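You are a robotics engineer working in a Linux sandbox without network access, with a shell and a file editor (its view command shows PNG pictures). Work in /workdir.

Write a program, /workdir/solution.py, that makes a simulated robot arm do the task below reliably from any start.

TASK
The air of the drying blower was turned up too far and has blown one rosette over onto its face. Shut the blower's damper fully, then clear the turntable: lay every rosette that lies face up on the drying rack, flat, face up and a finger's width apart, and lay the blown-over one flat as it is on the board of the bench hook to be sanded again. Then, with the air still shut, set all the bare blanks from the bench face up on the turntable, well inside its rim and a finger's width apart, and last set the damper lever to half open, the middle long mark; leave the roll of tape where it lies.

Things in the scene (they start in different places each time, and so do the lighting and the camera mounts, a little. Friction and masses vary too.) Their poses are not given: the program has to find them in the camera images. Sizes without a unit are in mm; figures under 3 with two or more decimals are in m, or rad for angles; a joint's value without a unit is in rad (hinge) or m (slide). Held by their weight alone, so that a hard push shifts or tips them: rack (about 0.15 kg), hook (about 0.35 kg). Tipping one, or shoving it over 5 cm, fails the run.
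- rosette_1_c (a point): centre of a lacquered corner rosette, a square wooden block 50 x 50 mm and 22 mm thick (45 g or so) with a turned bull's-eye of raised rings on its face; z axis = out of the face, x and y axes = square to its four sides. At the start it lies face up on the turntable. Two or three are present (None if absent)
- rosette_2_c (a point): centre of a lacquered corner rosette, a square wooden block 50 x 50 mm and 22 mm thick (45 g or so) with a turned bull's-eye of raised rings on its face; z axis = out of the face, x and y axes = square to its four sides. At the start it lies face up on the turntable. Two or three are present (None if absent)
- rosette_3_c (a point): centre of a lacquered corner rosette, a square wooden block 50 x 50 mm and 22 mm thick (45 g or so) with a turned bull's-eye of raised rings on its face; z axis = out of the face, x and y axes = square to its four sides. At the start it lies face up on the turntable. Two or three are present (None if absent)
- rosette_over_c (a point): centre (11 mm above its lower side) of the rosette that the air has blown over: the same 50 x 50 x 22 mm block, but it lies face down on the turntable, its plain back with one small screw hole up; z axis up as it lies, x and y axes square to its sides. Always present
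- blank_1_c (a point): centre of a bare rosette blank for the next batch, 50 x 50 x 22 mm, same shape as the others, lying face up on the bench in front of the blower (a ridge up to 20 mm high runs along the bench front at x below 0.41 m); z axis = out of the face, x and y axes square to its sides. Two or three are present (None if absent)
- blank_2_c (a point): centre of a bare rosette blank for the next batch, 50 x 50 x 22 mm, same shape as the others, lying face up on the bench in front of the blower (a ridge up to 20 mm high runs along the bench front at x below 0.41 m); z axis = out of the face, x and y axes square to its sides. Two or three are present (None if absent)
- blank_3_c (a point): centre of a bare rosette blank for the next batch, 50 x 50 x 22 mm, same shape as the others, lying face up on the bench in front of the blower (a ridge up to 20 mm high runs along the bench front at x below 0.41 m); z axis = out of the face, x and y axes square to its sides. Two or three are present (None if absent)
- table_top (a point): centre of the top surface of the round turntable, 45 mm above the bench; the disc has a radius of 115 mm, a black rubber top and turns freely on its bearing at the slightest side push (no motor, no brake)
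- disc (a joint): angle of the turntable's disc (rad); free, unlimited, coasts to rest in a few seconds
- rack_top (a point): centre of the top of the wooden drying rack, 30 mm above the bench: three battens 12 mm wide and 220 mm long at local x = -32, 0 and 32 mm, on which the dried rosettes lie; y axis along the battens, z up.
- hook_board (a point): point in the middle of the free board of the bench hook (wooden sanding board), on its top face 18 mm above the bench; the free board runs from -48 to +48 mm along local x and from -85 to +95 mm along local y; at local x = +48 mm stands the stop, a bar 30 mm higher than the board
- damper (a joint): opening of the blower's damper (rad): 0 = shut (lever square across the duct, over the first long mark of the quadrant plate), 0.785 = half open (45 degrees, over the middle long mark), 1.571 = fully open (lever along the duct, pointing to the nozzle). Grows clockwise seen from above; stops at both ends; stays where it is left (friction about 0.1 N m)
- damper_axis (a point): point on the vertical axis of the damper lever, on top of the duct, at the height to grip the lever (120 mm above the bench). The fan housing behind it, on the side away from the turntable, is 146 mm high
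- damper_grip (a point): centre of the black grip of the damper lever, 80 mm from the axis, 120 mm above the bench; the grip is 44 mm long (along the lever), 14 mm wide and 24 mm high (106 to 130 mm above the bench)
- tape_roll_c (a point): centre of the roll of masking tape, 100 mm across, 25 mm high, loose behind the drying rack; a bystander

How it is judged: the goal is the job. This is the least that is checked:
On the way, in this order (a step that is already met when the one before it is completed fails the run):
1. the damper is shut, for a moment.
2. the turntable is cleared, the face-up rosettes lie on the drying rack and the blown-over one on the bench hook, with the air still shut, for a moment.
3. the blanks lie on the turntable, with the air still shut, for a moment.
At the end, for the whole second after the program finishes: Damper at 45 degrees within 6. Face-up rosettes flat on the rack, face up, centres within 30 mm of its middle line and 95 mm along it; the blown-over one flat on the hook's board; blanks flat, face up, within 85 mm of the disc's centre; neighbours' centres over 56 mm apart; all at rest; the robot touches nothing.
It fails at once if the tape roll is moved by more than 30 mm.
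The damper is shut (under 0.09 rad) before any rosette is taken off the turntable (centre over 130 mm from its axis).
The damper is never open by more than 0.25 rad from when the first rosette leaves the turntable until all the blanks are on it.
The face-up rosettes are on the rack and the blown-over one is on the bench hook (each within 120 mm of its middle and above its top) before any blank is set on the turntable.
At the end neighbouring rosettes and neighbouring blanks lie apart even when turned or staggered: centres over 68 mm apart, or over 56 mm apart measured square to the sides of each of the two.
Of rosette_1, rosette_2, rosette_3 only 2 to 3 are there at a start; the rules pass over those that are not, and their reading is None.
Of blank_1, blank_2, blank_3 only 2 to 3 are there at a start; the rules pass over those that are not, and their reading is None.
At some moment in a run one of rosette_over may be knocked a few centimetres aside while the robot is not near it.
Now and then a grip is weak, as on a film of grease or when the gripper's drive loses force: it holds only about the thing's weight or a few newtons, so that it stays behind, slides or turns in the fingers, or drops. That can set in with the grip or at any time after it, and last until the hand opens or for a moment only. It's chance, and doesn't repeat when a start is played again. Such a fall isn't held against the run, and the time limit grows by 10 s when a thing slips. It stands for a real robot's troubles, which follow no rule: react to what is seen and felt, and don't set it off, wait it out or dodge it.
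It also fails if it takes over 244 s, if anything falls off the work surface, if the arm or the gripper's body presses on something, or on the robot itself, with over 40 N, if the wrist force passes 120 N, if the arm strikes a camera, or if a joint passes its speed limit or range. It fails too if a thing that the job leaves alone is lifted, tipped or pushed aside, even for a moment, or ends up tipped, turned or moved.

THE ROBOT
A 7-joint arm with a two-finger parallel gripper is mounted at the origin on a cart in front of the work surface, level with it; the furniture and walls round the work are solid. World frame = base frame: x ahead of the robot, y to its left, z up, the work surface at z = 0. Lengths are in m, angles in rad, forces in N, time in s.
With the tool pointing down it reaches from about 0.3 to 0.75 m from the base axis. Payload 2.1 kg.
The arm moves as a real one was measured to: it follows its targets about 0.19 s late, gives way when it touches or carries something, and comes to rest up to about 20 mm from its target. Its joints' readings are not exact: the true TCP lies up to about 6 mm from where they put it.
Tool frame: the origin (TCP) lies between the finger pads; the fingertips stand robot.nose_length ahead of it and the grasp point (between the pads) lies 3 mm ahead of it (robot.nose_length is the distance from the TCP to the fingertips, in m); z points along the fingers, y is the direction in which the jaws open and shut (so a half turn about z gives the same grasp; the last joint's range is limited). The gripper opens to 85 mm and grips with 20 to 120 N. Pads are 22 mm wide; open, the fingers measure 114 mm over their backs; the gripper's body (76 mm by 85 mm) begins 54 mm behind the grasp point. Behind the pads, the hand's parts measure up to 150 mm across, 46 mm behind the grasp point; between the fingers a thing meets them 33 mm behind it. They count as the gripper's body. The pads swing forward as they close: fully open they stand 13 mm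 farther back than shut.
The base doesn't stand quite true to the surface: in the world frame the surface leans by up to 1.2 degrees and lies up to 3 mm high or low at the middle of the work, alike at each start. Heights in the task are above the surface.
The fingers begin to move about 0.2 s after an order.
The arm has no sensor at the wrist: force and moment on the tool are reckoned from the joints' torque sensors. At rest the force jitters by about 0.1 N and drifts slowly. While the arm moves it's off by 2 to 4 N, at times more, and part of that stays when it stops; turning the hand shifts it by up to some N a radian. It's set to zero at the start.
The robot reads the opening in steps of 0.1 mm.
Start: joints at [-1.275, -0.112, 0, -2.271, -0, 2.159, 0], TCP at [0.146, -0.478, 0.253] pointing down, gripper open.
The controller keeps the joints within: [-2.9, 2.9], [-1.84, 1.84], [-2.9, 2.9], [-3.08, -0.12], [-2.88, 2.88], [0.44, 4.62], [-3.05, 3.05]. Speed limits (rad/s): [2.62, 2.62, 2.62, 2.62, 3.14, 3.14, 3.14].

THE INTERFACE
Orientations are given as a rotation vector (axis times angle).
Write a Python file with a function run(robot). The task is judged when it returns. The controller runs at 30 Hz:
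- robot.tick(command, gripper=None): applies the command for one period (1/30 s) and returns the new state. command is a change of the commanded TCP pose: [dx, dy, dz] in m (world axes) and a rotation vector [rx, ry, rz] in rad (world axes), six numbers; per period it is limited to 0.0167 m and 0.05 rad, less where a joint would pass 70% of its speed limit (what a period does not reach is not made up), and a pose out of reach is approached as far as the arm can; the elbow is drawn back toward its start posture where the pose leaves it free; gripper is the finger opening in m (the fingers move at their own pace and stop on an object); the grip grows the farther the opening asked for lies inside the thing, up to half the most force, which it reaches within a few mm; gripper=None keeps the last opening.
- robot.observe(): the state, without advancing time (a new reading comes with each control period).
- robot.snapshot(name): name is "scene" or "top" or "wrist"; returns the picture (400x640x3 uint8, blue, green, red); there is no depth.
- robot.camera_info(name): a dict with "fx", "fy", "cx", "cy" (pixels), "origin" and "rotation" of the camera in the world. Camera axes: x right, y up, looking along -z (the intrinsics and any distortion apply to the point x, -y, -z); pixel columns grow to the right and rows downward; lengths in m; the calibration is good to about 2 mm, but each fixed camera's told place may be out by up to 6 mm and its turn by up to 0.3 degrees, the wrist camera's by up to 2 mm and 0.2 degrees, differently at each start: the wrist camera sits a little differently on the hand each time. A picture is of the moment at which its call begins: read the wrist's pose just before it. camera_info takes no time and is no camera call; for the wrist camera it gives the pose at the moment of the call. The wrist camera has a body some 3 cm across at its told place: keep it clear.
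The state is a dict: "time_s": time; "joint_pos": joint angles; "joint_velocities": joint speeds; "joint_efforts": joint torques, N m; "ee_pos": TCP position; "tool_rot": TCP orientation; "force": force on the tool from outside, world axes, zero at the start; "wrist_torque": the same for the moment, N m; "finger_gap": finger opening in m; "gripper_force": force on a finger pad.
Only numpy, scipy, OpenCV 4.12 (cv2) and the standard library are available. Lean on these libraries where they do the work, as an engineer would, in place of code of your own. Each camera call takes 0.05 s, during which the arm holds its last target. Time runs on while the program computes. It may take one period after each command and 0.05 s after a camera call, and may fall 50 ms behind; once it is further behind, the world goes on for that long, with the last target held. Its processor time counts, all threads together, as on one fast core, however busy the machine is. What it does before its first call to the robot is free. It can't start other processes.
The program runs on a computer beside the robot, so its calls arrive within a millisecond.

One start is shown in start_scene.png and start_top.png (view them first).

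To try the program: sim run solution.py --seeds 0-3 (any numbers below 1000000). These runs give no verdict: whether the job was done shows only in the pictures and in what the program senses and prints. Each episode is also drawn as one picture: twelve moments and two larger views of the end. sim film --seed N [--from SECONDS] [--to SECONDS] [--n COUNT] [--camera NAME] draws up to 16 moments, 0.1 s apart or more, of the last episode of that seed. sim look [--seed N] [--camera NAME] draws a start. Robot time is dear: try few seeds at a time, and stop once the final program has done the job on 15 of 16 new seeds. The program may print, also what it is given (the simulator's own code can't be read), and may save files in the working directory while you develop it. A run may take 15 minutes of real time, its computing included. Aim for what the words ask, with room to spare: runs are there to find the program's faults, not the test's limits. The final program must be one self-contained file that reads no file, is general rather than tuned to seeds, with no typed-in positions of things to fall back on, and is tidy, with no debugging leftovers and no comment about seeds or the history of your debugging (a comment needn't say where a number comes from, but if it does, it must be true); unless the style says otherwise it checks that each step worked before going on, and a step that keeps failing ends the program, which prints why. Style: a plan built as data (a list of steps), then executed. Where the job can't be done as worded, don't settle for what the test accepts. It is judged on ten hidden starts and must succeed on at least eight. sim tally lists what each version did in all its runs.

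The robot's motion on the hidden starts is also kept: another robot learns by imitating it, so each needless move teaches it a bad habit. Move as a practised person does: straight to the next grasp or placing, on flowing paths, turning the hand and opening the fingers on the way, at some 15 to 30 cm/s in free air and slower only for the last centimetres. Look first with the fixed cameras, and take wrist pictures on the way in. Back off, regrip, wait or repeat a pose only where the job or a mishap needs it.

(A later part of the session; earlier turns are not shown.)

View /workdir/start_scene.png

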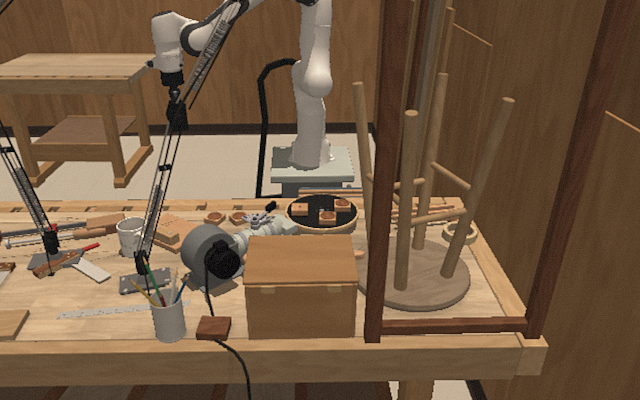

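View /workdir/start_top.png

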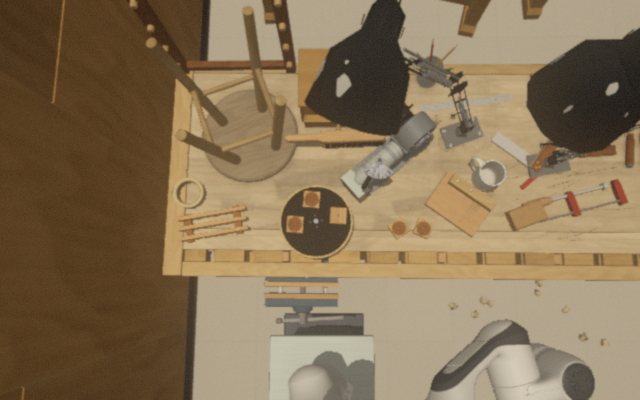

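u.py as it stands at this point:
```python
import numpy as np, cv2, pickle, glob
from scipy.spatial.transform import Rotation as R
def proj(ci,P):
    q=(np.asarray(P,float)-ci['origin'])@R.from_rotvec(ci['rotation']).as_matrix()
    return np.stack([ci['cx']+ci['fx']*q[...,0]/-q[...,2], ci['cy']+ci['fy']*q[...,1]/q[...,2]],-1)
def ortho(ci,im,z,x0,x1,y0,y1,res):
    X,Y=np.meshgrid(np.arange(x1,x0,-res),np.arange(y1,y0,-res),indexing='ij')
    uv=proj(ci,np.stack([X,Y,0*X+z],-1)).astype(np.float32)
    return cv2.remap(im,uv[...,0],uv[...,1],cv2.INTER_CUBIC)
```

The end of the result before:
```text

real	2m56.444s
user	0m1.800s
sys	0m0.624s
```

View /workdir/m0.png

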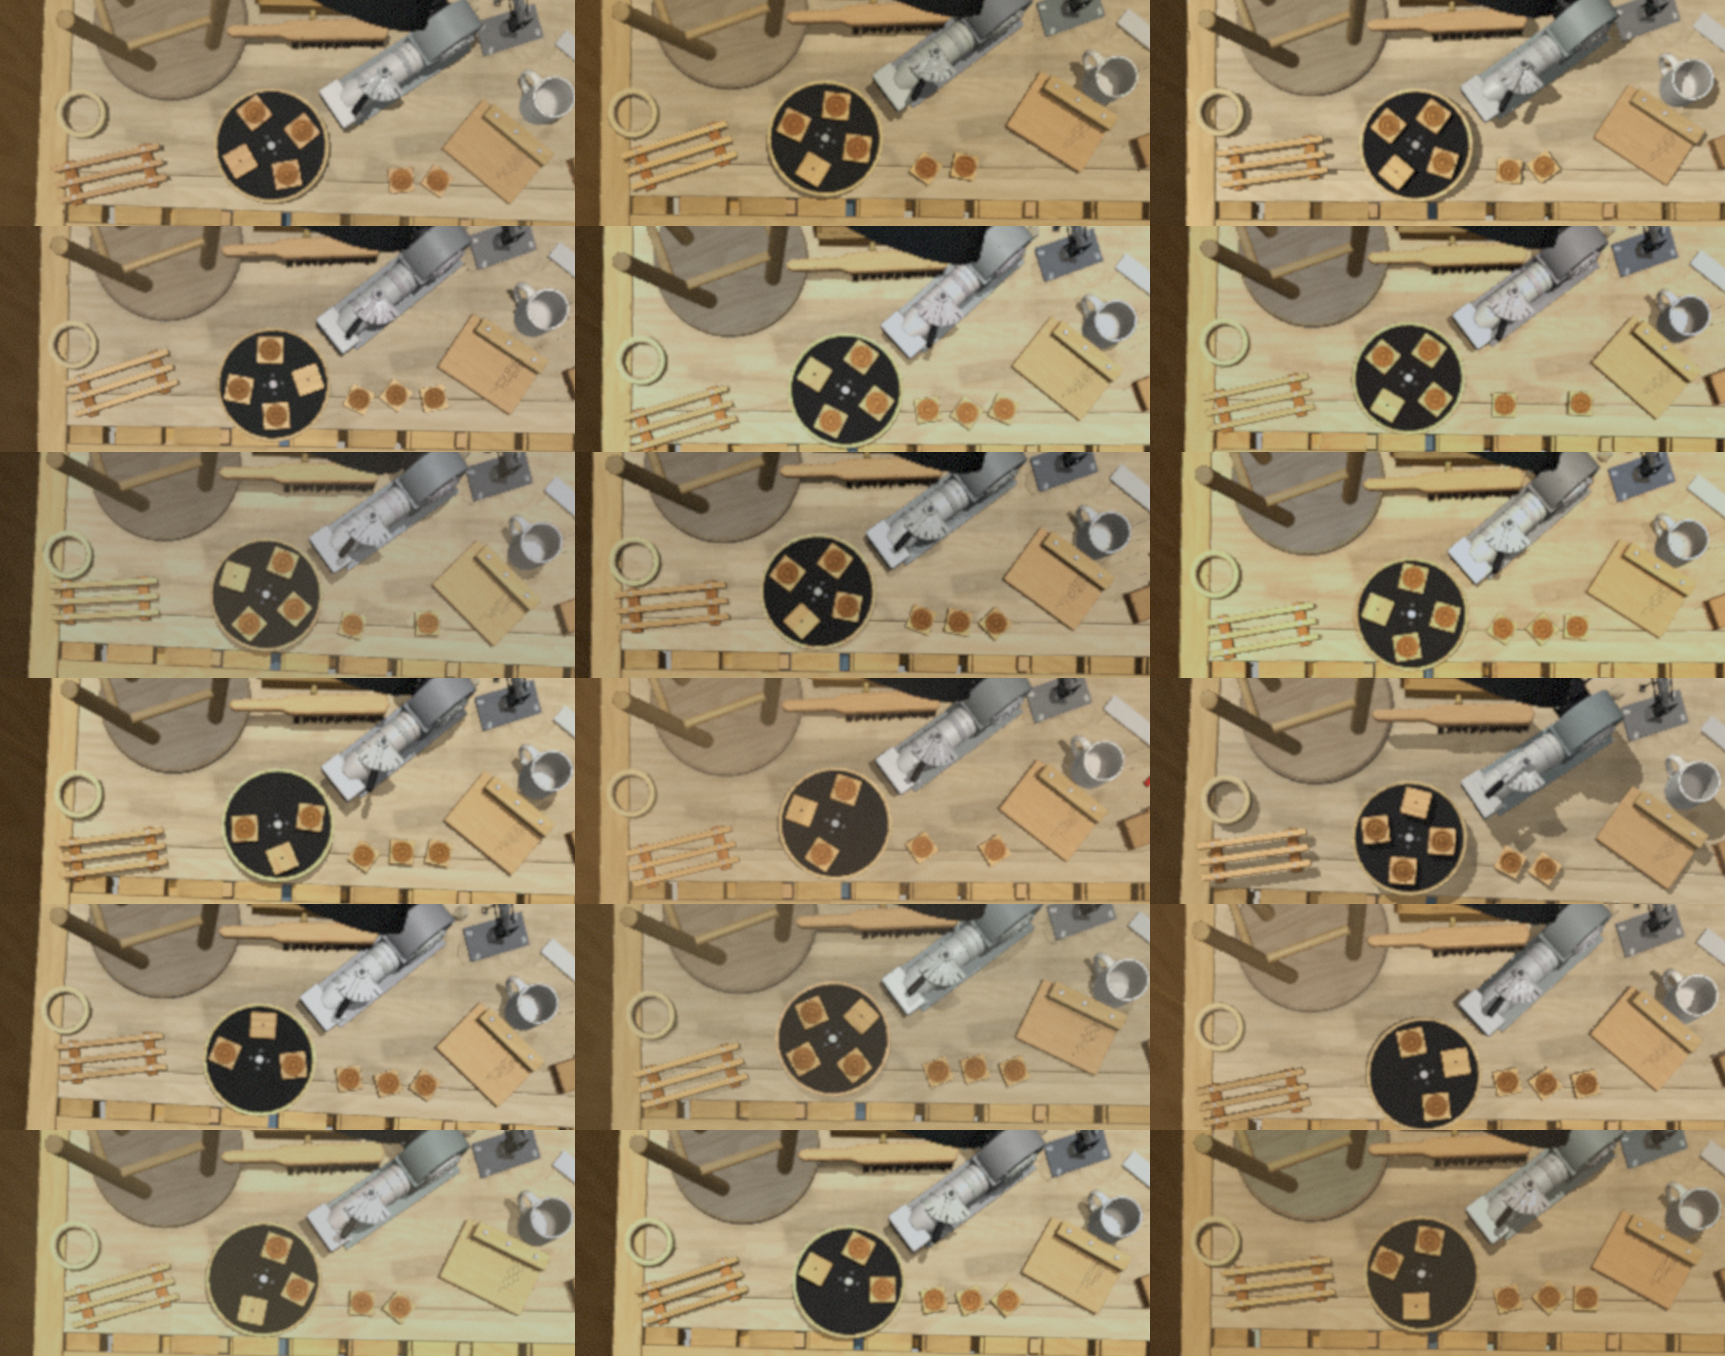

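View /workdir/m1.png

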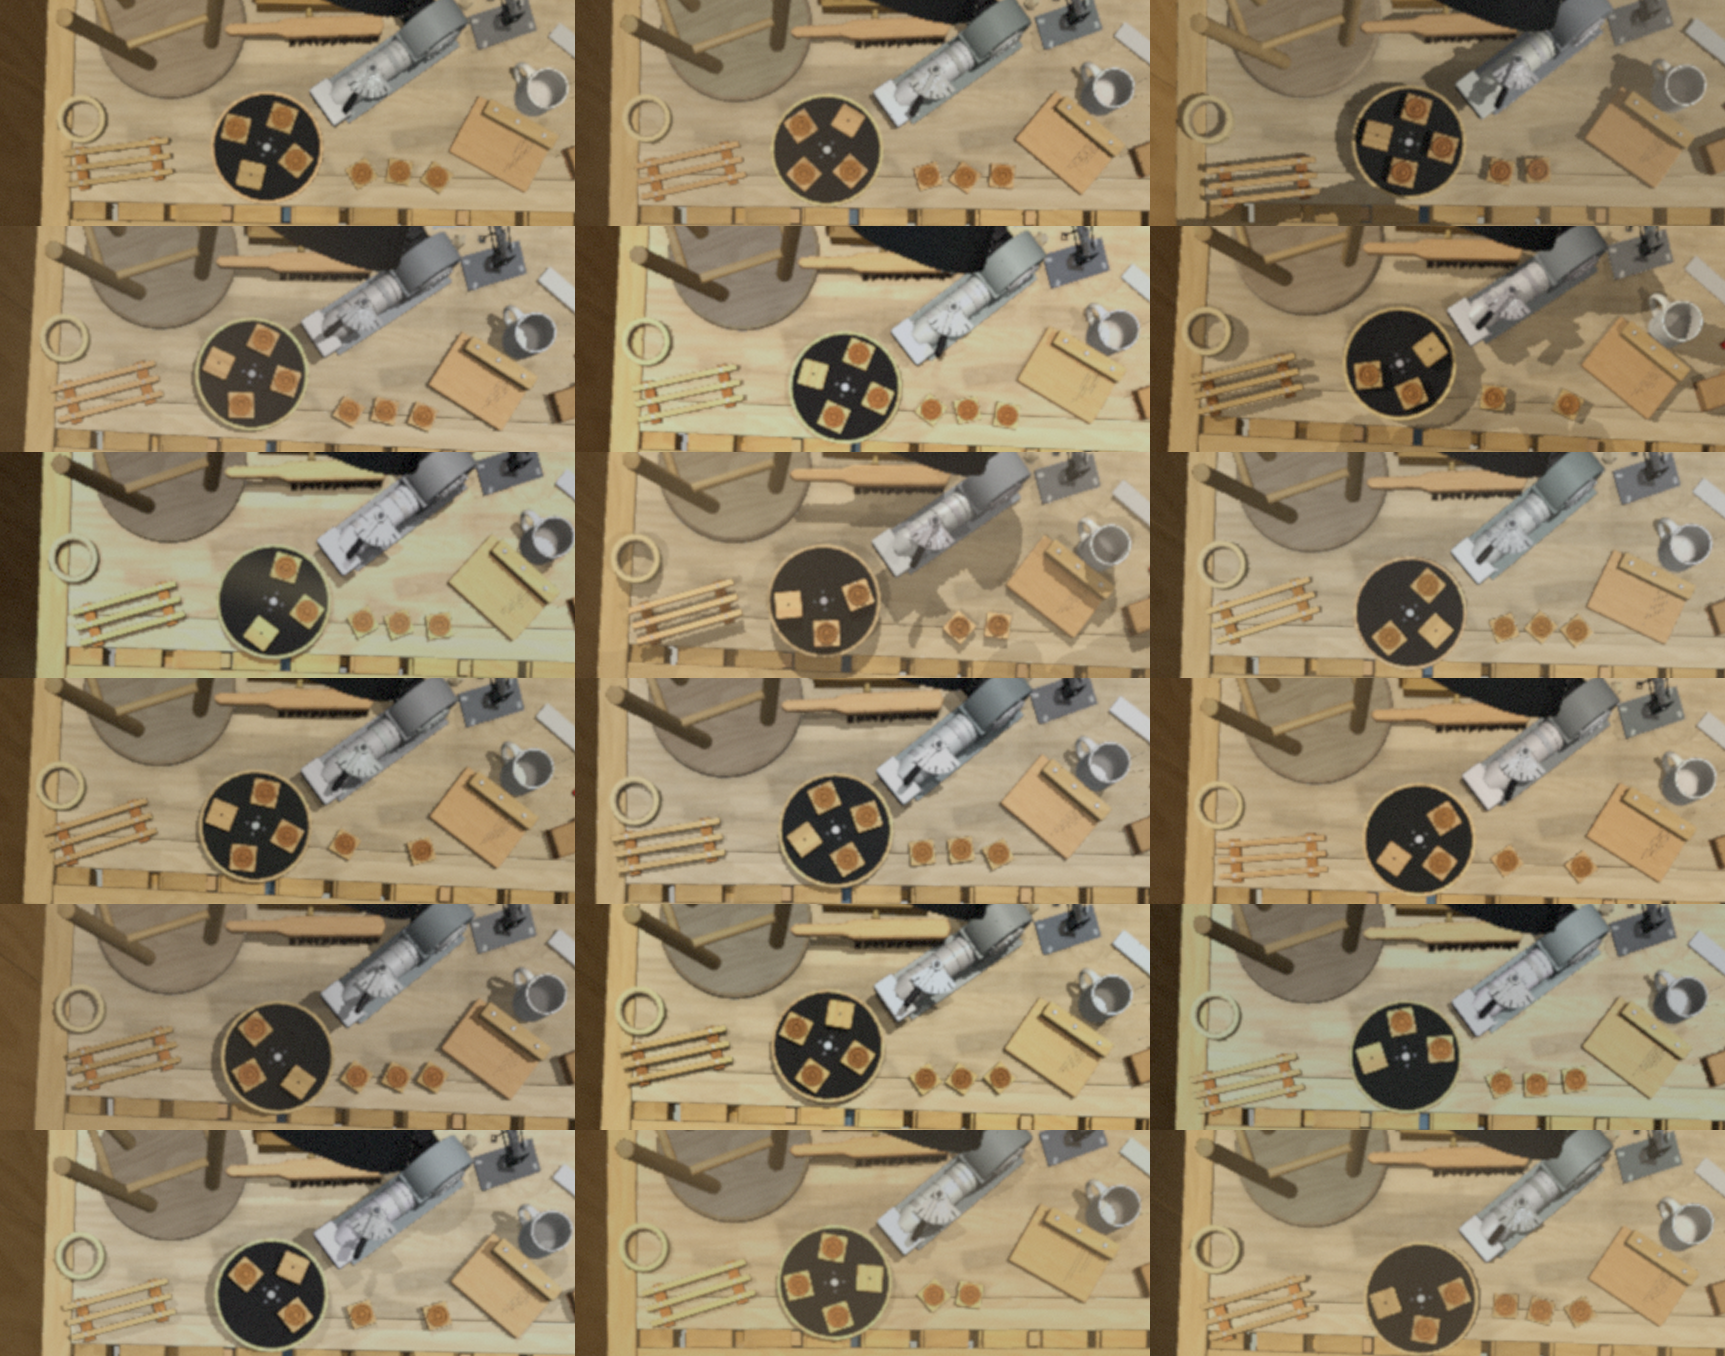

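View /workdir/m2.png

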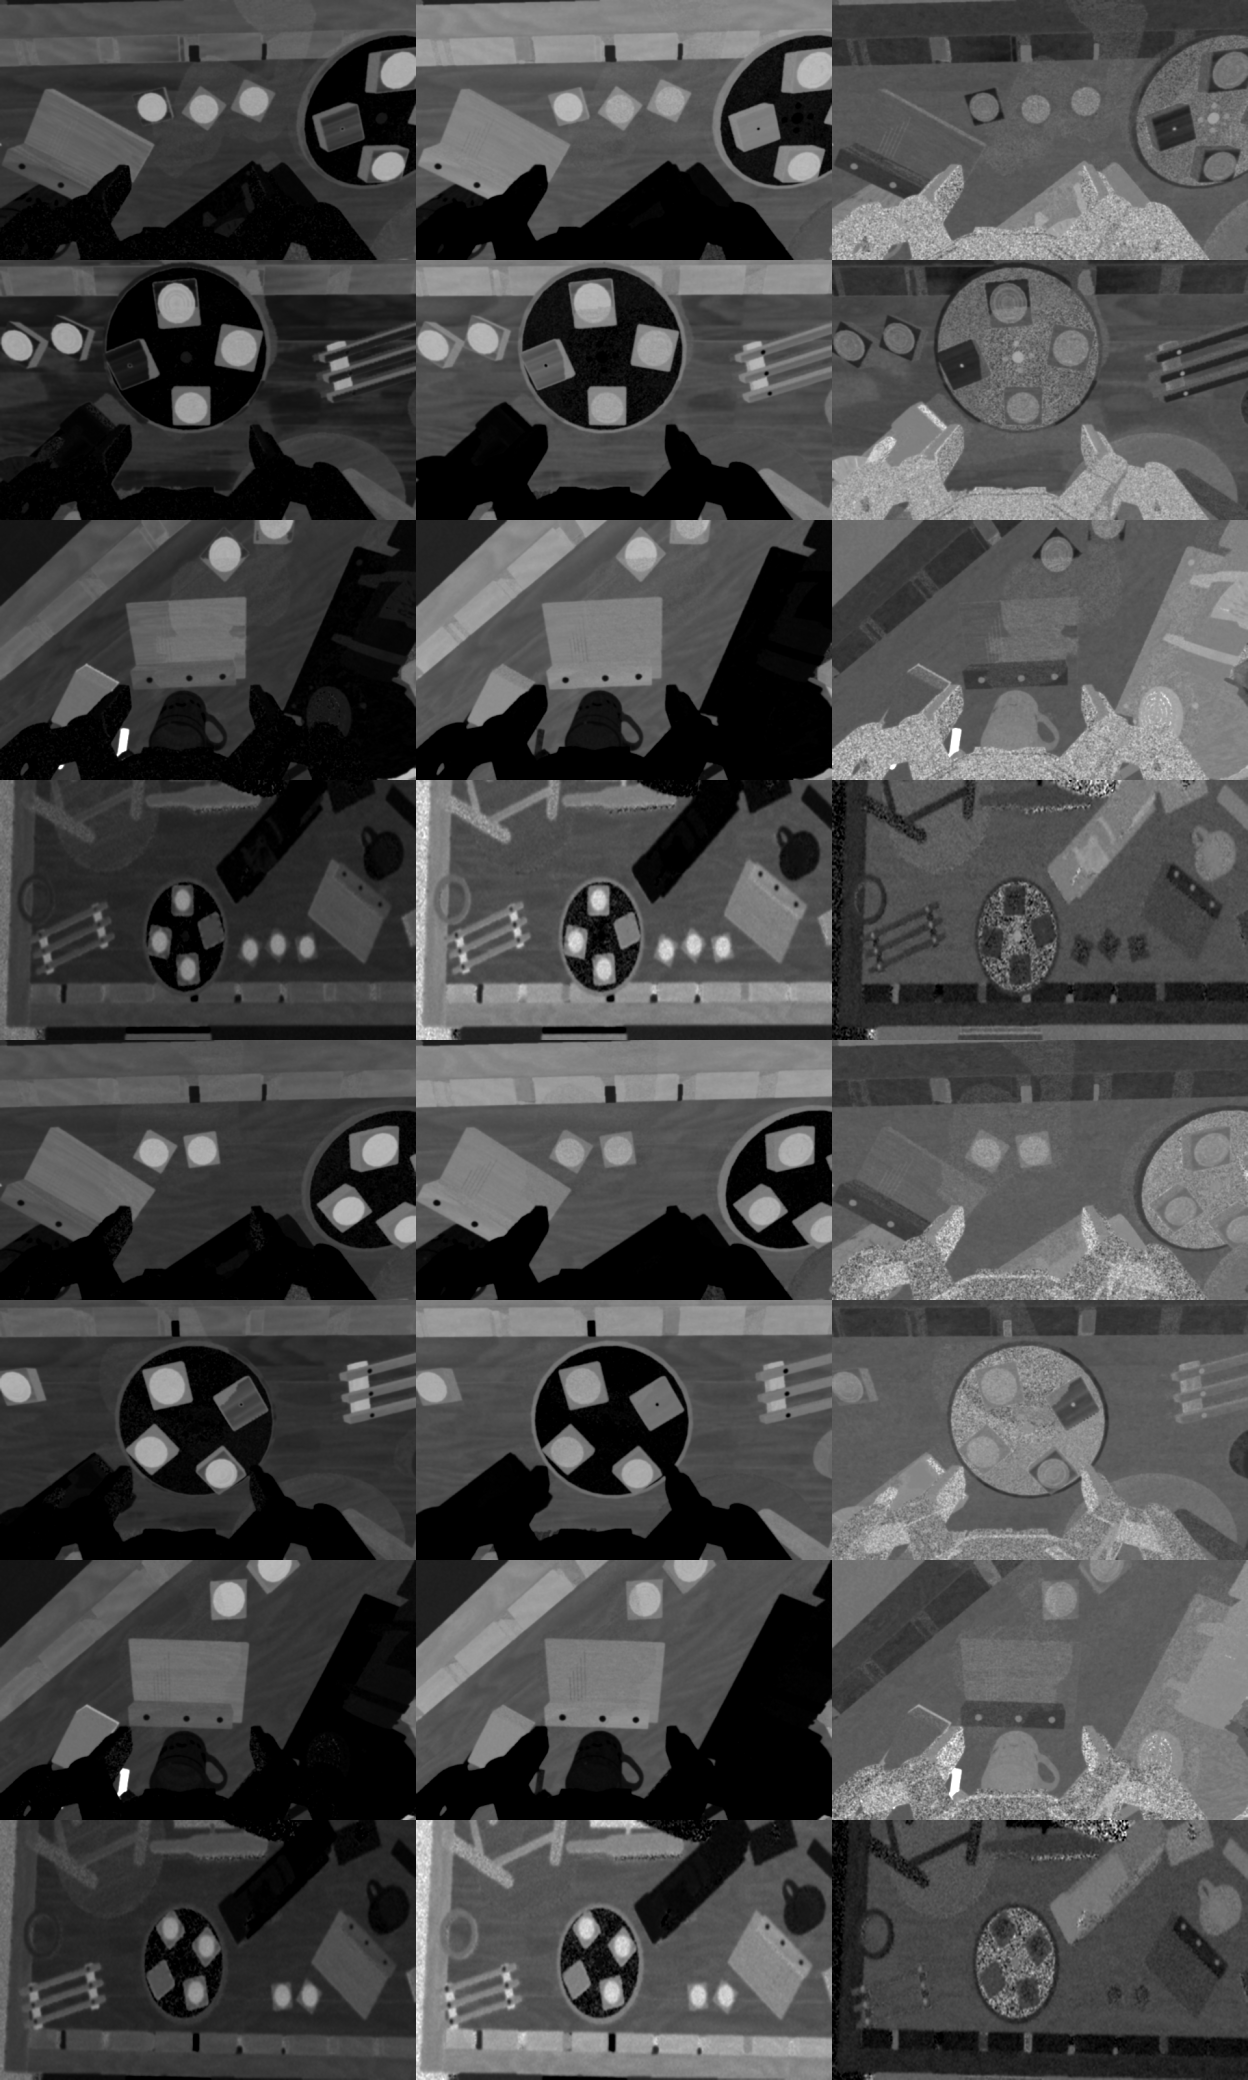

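```bash
cd /workdir; cat >> u.py <<'E'
def grid(o,x1,y1,res,step=0.05):
    o=o.copy()
    for x in np.arange(np.floor(x1/step)*step,x1-o.shape[0]*res,-step):
        r=int(round((x1-x)/res)); cv2.line(o,(0,r),(12,r),(0,255,0)); cv2.putText(o,f'{x:.2f}',(14,r+4),0,.4,(0,255,0))
    for y in np.arange(np.floor(y1/step)*step,y1-o.shape[1]*res,-step):
        r=int(round((y1-y)/res)); cv2.line(o,(r,0),(r,12),(0,255,0)); cv2.putText(o,f'{y:.2f}',(r-15,24),0,.4,(0,255,0))
    return o
def plot(series,fn,h=200,w=1600):
    rows=[]
    for name,a in series:
        a=np.asarray(a,float); a=a.reshape(len(a),-1); im=np.full((h,w,3),255,np.uint8); lo,hi=a.min(),a.max()+1e-9
        Y=lambda v:(h-5-(v-lo)/(hi-lo)*(h-10))
        cv2.line(im,(0,int(Y(0))),(w,int(Y(0))),(200,200,200))
        for k in range(a.shape[1]): cv2.polylines(im,[np.c_[np.linspace(0,w,len(a)),Y(a[:,k])].astype(np.int32)],False,[(0,0,255),(0,160,0),(255,0,0),(0,0,0)][k])
        cv2.putText(im,f'{name} {lo:.3f}..{hi:.3f}',(5,15),0,.5,(0,0,0)); im[-1]=0; rows.append(im)
    cv2.imwrite(fn,np.vstack(rows))
E
python3 -c "
from u import *
o=[]
for f in sorted(glob.glob('d/survey*')):
    log,sh=pickle.load(open(f,'rb'))
    w=[x for x in sh if x[0]=='wrist'][2::3]
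    o.append(np.hstack([grid(ortho(w[i][2],w[i][3],z,.52,.72,-.27,-.07,.0004),.72,-.07,.0004) for i,z in((3,.105),(4,.105),(5,.105))]))
    o.append(np.hstack([grid(ortho(w[i][2],w[i][3],z,x-.25,x,y-.25,y,.0005),x,y,.0005)[:500,:500] for i,z,x,y in((0,.018,.66,-.29),(8,.03,.6,.5),(7,.067,.65,.15))]))
cv2.imwrite('m0.png',np.vstack([x[:,:1500] for x in o]))
P=np.array([l[0] for l in log]);E=np.array([l[2]['ee_pos'] for l in log]);F=np.array([l[2]['force'] for l in log]);T=np.array([l[2]['time_s'] for l in log])
ref=np.c_[[np.interp(T-.19+.033,T,P[:,k]) for k in range(3)]].T
plot([('v',np.diff(P,axis=0)*30),('err',1000*(E-ref)),('F',F),('gap',[l[2]['finger_gap'] for l in log]),('dt',np.diff(T))],'m1.png')
"
```

View /workdir/m0.png

View /workdir/m1.png

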